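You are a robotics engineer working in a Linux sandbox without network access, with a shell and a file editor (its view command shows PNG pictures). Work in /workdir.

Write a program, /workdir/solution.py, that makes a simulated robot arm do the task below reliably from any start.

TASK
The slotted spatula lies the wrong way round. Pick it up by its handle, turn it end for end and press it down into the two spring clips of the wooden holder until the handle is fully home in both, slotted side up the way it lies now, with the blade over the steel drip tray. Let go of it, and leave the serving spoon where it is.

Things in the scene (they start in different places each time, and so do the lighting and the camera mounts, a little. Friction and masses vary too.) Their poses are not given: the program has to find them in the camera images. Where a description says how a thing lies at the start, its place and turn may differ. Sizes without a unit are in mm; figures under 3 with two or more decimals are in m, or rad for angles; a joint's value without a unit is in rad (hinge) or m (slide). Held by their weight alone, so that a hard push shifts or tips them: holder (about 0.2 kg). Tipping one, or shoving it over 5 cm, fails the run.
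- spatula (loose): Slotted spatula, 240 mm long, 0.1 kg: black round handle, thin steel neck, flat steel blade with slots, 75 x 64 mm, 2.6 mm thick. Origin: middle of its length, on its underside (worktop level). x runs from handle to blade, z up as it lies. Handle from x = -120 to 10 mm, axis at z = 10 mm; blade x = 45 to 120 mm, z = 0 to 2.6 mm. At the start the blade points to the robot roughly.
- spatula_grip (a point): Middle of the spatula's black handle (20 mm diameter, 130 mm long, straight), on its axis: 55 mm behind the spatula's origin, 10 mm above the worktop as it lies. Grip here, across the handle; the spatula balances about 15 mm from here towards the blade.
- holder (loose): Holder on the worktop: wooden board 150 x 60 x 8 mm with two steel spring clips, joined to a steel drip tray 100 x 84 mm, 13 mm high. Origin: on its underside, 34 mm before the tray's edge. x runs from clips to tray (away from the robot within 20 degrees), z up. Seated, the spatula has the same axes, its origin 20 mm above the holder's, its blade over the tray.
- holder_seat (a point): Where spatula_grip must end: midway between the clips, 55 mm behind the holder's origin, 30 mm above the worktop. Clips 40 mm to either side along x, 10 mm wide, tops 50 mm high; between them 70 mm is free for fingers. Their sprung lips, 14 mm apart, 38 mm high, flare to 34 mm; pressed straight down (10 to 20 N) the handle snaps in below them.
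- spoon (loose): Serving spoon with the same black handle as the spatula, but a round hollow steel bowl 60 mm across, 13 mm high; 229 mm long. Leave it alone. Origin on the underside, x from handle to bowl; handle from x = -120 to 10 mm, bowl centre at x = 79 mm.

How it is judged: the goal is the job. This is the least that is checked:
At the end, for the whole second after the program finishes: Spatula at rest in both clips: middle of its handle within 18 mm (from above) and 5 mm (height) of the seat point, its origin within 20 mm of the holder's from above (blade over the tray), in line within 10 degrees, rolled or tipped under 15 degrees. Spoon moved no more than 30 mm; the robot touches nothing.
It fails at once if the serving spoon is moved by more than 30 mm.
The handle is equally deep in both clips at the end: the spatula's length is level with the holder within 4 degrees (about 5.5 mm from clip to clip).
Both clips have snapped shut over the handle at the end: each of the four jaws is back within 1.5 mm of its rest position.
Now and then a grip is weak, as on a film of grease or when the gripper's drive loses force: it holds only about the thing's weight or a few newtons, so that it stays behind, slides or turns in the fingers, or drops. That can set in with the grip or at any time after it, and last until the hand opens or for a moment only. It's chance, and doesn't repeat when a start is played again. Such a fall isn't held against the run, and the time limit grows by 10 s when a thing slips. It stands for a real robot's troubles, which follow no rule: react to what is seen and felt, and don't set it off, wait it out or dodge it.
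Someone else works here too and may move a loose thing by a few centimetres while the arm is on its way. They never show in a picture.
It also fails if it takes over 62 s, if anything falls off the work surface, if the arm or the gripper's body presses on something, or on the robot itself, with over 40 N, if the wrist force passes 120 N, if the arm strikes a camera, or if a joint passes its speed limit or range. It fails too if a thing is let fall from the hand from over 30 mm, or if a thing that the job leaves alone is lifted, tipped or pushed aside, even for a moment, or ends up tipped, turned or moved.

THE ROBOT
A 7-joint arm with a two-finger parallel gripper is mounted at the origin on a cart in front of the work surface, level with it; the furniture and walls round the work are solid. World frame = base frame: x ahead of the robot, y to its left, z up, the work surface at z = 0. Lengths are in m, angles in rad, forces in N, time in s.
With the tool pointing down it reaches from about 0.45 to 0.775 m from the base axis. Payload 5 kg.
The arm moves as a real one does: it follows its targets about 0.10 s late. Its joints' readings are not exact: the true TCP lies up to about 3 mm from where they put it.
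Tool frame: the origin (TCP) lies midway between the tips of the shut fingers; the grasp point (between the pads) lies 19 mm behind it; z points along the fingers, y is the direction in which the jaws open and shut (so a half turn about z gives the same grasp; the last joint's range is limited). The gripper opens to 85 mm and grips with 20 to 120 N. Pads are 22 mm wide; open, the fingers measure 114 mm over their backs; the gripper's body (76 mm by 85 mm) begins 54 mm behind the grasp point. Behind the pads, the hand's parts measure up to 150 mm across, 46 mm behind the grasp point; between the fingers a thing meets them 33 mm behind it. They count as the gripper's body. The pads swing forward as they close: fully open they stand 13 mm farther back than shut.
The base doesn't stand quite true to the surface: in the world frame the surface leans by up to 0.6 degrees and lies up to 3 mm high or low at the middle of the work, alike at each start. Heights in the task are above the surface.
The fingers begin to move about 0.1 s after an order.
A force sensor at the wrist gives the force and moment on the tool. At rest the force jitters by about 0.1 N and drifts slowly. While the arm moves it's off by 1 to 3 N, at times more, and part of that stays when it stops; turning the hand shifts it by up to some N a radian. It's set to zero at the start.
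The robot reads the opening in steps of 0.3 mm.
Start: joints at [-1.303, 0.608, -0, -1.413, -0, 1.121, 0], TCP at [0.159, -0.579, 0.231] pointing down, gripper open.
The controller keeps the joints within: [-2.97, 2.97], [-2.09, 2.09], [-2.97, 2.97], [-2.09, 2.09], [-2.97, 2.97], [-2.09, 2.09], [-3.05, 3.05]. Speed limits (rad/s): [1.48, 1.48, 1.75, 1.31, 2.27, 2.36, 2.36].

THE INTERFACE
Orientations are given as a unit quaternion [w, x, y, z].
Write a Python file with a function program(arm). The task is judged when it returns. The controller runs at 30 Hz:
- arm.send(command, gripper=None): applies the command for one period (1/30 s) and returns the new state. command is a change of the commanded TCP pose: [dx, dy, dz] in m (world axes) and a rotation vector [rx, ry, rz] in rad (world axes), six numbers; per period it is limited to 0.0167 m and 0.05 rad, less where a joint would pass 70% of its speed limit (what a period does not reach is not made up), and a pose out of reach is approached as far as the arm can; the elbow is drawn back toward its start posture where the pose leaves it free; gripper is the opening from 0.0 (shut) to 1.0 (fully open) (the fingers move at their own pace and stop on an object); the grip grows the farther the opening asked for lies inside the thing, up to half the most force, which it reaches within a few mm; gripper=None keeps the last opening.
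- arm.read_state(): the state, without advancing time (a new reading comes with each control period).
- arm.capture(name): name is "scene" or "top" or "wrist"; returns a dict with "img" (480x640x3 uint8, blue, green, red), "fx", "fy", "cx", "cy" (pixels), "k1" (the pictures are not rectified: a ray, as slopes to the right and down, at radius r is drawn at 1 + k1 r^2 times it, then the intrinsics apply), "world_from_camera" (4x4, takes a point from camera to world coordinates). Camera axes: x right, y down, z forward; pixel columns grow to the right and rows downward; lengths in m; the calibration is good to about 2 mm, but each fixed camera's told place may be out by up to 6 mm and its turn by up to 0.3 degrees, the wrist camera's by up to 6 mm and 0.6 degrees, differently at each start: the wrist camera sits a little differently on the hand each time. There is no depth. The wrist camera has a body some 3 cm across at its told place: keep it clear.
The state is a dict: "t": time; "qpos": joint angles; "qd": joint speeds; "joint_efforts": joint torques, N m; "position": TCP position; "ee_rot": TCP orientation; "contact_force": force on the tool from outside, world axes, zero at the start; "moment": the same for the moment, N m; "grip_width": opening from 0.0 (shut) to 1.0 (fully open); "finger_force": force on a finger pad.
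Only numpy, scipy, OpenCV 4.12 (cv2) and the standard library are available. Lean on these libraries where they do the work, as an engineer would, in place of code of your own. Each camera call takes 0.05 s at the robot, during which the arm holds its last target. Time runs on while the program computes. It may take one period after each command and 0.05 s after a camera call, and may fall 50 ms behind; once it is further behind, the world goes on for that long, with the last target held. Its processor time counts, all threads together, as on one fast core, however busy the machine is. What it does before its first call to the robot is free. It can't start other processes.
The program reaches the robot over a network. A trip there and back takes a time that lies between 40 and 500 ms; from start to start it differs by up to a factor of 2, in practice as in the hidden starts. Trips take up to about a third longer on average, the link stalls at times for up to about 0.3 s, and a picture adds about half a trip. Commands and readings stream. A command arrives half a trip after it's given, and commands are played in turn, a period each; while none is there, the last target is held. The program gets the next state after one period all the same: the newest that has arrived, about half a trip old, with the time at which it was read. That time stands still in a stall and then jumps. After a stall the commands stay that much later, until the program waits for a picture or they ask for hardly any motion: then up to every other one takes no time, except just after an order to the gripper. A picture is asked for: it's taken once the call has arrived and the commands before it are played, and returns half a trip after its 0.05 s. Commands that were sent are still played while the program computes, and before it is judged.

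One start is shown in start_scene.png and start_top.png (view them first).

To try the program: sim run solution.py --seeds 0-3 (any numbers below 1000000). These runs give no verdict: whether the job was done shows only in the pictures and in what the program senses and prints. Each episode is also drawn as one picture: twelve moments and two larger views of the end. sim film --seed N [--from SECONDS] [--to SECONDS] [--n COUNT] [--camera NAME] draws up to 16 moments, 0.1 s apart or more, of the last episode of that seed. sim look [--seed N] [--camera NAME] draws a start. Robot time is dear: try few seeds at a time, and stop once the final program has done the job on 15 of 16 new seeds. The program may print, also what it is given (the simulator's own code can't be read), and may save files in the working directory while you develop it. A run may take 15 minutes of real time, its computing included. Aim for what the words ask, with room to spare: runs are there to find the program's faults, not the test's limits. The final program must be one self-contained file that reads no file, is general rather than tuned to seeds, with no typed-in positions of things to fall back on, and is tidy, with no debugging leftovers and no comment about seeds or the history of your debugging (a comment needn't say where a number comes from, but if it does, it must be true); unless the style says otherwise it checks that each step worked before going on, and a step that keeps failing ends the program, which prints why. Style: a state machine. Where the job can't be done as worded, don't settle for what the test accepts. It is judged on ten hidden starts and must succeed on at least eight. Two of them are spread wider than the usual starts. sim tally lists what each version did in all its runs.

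View /workdir/start_scene.png

View /workdir/start_top.png

```bash
cd /workdir; ls -la; sim --help; sim run --help; sim look --help; sim film --help; nproc; python3 -V
```

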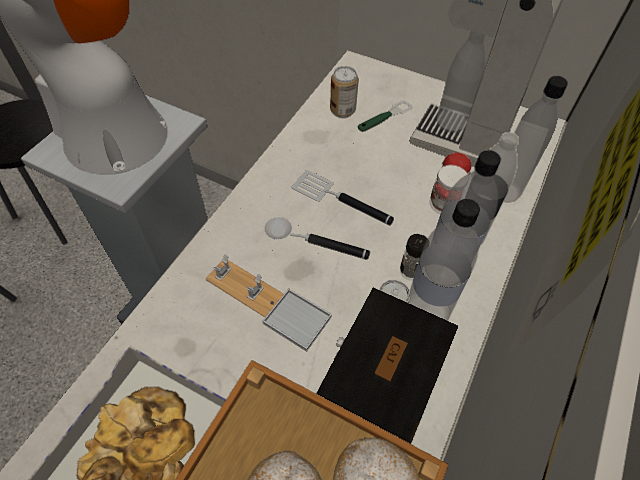

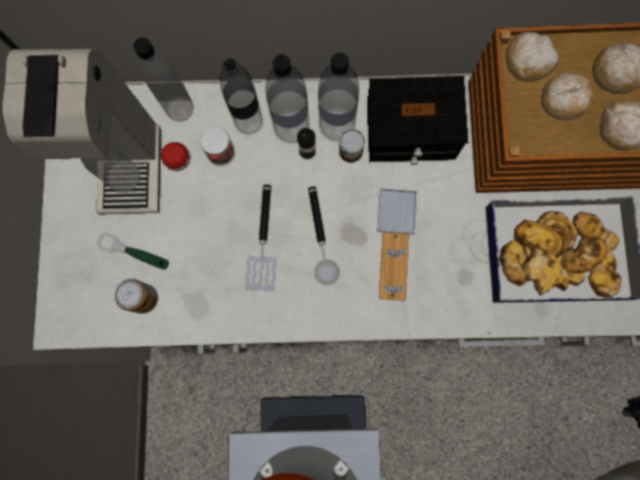

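```text
total 912
drwxr-xr-x  3 agent agent   4096 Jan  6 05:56 .
drwxr-xr-x 23 root  root    4096 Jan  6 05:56 ..
drwxr-xr-x  2 agent agent   4096 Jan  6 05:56 pics
-rw-r--r--  1 agent agent 487734 Jan  1  1970 start_scene.png
-rw-r--r--  1 agent agent 426718 Jan  1  1970 start_top.png
usage: sim [-h] {run,look,film,tally} ...

positional arguments:
  {run,look,film,tally}

options:
  -h, --help            show this help message and exit
usage: sim run [-h] [--seeds SEEDS] [--film] program

positional arguments:
  program

options:
  -h, --help     show this help message and exit
  --seeds SEEDS
  --film
usage: sim look [-h] [--seed SEED] [--camera CAMERA]

options:
  -h, --help       show this help message and exit
  --seed SEED
  --camera CAMERA
usage: sim film [-h] [--seed SEED] [--from START] [--to STOP] [--n N]
                [--camera CAMERA]

options:
  -h, --help       show this help message and exit
  --seed SEED
  --from START
  --to STOP
  --n N
  --camera CAMERA
4
Python 3.13.15
```

```bash
cd /workdir; ls pics; for s in 1 2 3 4 5 6; do sim look --seed $s --camera top; done; sim look --seed 1; sim look --seed 1 --camera wrist; ls pics; sim tally
```

```text
picture: /workdir/pics/look_1.png
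picture: /workdir/pics/look_2.png
picture: /workdir/pics/look_3.png
picture: /workdir/pics/look_4.png
picture: /workdir/pics/look_5.png
picture: /workdir/pics/look_6.png
picture: /workdir/pics/look_7.png
picture: /workdir/pics/look_8.png
look_1.png
look_2.png
look_3.png
look_4.png
look_5.png
look_6.png
look_7.png
look_8.png
no runs yet
```

```bash
cd /workdir; python3 -c "
import cv2,numpy as np
im=[cv2.imread(f'pics/look_{i}.png') for i in range(1,9)]
print([i.shape for i in im])
cv2.imwrite('m.png',np.vstack([np.hstack(im[0:3]),np.hstack(im[3:6])]))
"
```

View /workdir/m.png

View /workdir/pics/look_7.png

View /workdir/pics/look_8.png

```text
[(480, 640, 3), (480, 640, 3), (480, 640, 3), (480, 640, 3), (480, 640, 3), (480, 640, 3), (480, 640, 3), (480, 640, 3)]
```

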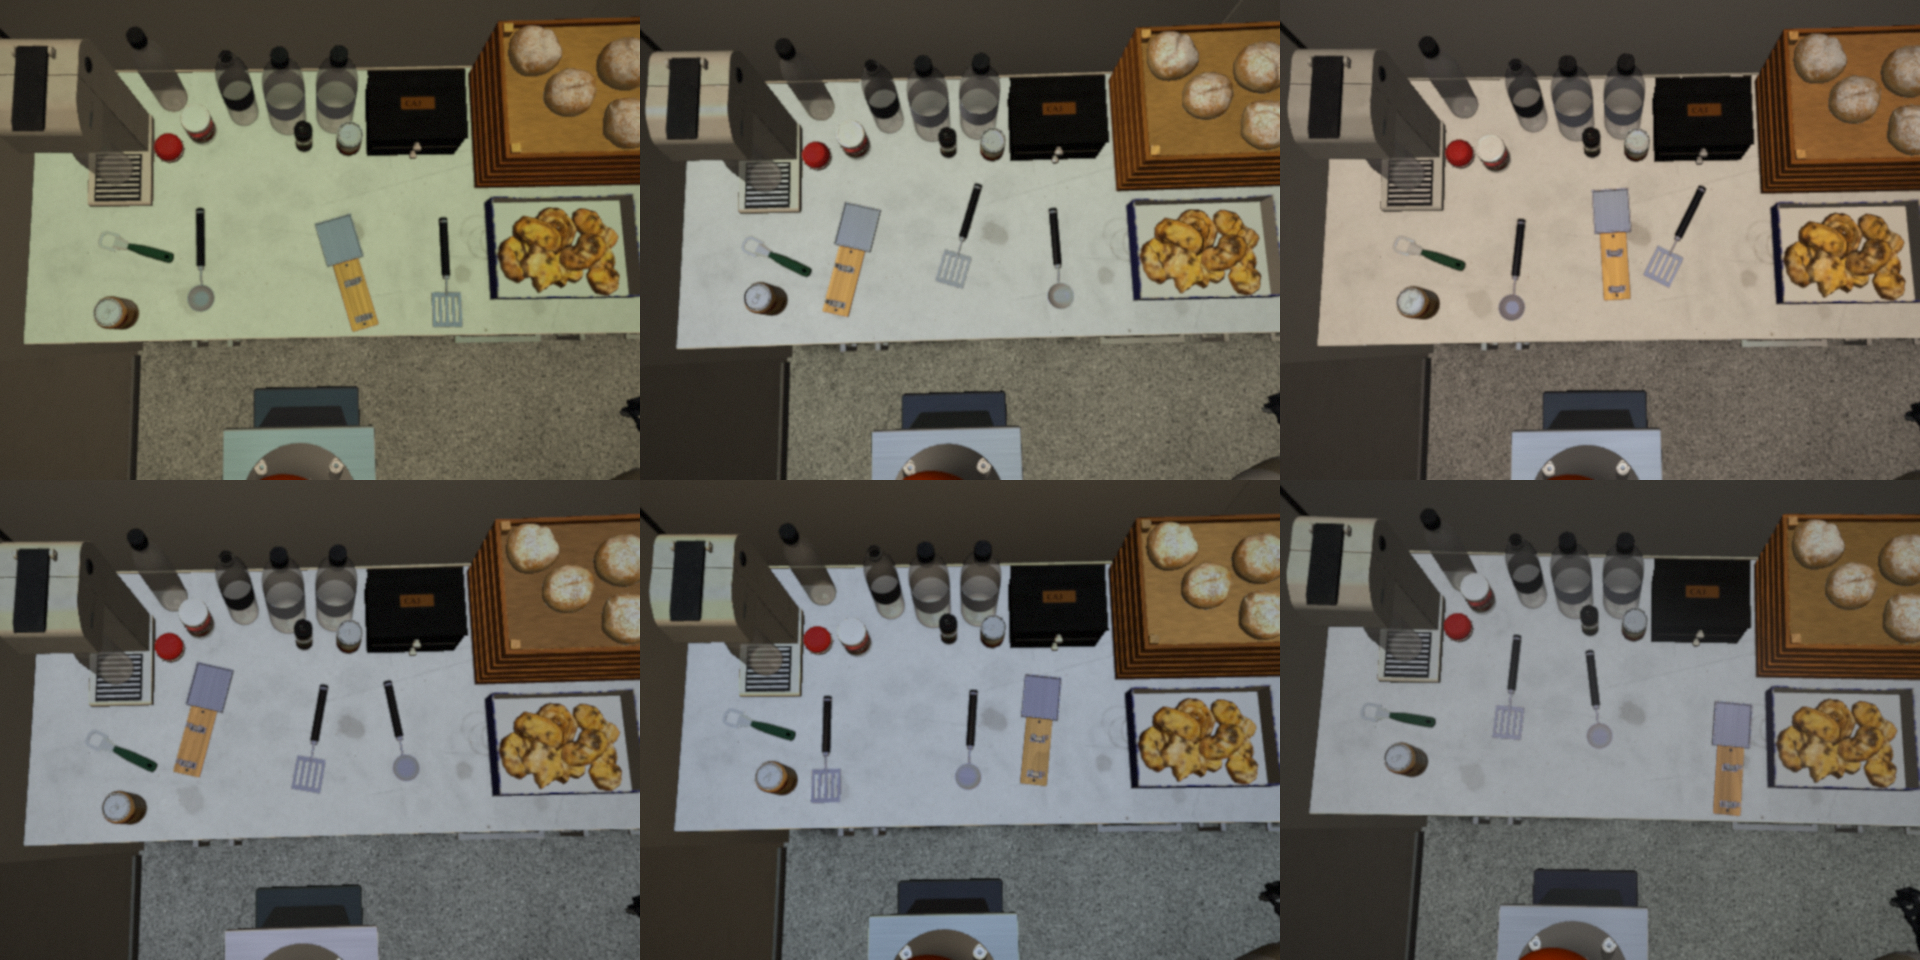

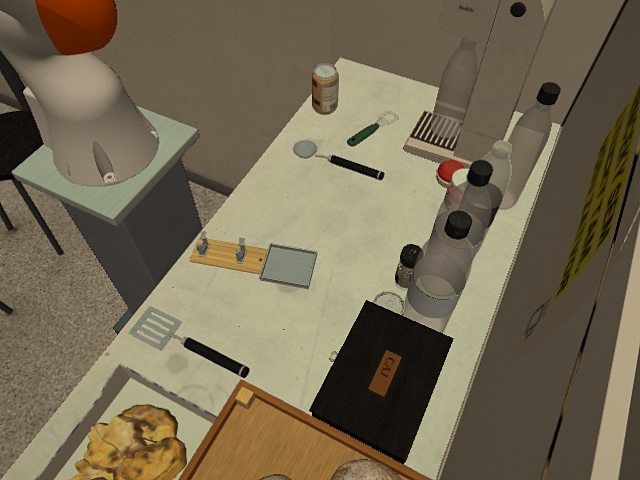

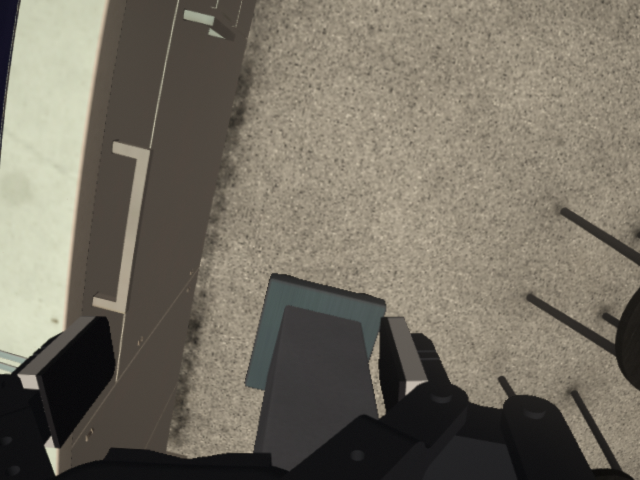

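```bash
cd /workdir; mkdir -p d; cat > probe.py <<'E'
import numpy as np, pickle, time
def program(arm):
    np.set_printoptions(precision=4,suppress=True)
    s=arm.read_state(); print(s)
    out={'s':s}
    for n in ('top','scene','wrist'):
        c=arm.capture(n); out[n]=c
        print(n,{k:v for k,v in c.items() if k!='img'}, arm.read_state()['t'])
    for i in range(12):
        s=arm.send([0,0,0.004,0,0,0]); print(s['t'],s['position'])
    for i in range(20):
        s=arm.send([0,0,0,0,0,0]); print(s['t'],s['position'])
    pickle.dump(out,open('/workdir/d/probe.pkl','wb'))
E
sim run probe.py --seeds 1; ls d pics
```

```text
seed 1: ran (3.52 s)
  peaks (forces smoothed over 0.04 s; joint_speed as a share of its limit): {'wrist_N': 2.04, 'joint_speed': 0.12}
  printed:
    {'t': 0.0, 'qpos': array([-1.303 ,  0.6078,  0.    , -1.4132,  0.    ,  1.1206, -0.    ]), 'qd': array([-0.0023,  0.0001,  0.0029,  0.0025,  0.0017,  0.0021,  0.0011]), 'joint_efforts': array([ -0.4259, -58.0839,  -0.7401,  23.9379,  -0.6613,   0.0043,
             0.0073]), 'position': array([ 0.1588, -0.5786,  0.2313]), 'ee_rot': array([-0.    ,  0.7952, -0.6064, -0.    ]), 'contact_force': array([0., 0., 0.]), 'moment': array([ 0.0046, -0.0105,  0.0031]), 'finger_force': 0.0, 'grip_width': 0.9990163934426229}
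    top {'fx': 611.6174179961289, 'fy': 611.6174179961289, 'cx': 322.25940157976765, 'cy': 238.84586586584012, 'k1': 0.06000867240418705, 'world_from_camera': array([[-0.0191, -0.9862,  0.1646,  0.3239],
           [-0.9998,  0.0185, -0.0053, -0.0435],
           [ 0.0022, -0.1646, -0.9864,  1.34  ],
           [ 0.    ,  0.    ,  0.    ,  1.    ]])} 0.25
    scene {'fx': 514.4657453043471, 'fy': 514.4657453043471, 'cx': 316.3212986977839, 'cy': 239.36633027407774, 'k1': 0.022154445911383387, 'world_from_camera': array([[ 0.8883,  0.3783, -0.2604,  0.8522],
           [ 0.4592, -0.7211,  0.5188, -0.5689],
           [ 0.0085, -0.5804, -0.8143,  0.8819],
           [ 0.    ,  0.    ,  0.    ,  1.    ]])} 0.5917
    wrist {'fx': 460.82468152113603, 'fy': 460.82468152113603, 'cx': 324.31563696365527, 'cy': 234.63747117362556, 'k1': -0.11797201676059438, 'world_from_camera': array([[-0.9643, -0.2543, -0.0732,  0.156 ],
           [-0.2646,  0.9272,  0.2651, -0.6514],
           [ 0.0005,  0.275 , -0.9614,  0.3742],
           [ 0.    ,  0.    ,  0.    ,  1.    ]])} 0.9417
    0.975 [ 0.1588 -0.5786  0.2313]
    1.0083 [ 0.1588 -0.5786  0.2313]
    1.0417 [ 0.1588 -0.5786  0.2313]
    1.075 [ 0.1588 -0.5786  0.2313]
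    1.1083 [ 0.1588 -0.5786  0.2313]
    1.1417 [ 0.1588 -0.5786  0.2313]
    1.175 [ 0.1588 -0.5786  0.2314]
    1.2083 [ 0.1587 -0.5785  0.232 ]
    1.2417 [ 0.1587 -0.5784  0.234 ]
    1.275 [ 0.1587 -0.5784  0.237 ]
    1.3083 [ 0.1587 -0.5785  0.2406]
    1.3417 [ 0.1587 -0.5785  0.2445]
    1.375 [ 0.1588 -0.5786  0.2484]
    1.4083 [ 0.1588 -0.5786  0.2524]
    1.4417 [ 0.1588 -0.5786  0.2564]
    1.475 [ 0.1588 -0.5786  0.2604]
    1.5083 [ 0.1588 -0.5786  0.2644]
    1.5417 [ 0.1588 -0.5786  0.2684]
    1.575 [ 0.1588 -0.5786  0.2723]
    1.6083 [ 0.1588 -0.5787  0.2757]
    1.6417 [ 0.1588 -0.5788  0.2777]
    1.675 [ 0.1588 -0.5788  0.2787]
    1.7083 [ 0.1588 -0.5787  0.2791]
    1.7417 [ 0.1588 -0.5787  0.2792]
    1.775 [ 0.1588 -0.5786  0.2793]
    1.8083 [ 0.1588 -0.5786  0.2793]
    1.8417 [ 0.1588 -0.5786  0.2793]
    1.875 [ 0.1588 -0.5786  0.2793]
    1.9083 [ 0.1588 -0.5786  0.2793]
    1.9417 [ 0.1588 -0.5786  0.2793]
    1.975 [ 0.1588 -0.5786  0.2793]
    2.0083 [ 0.1588 -0.5786  0.2793]
seed 1 drawn, picture: /workdir/pics/film_1_1.png
1 run
d:
probe.pkl

pics:
film_1_1.png
look_1.png
look_2.png
look_3.png
look_4.png
look_5.png
look_6.png
look_7.png
look_8.png
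```

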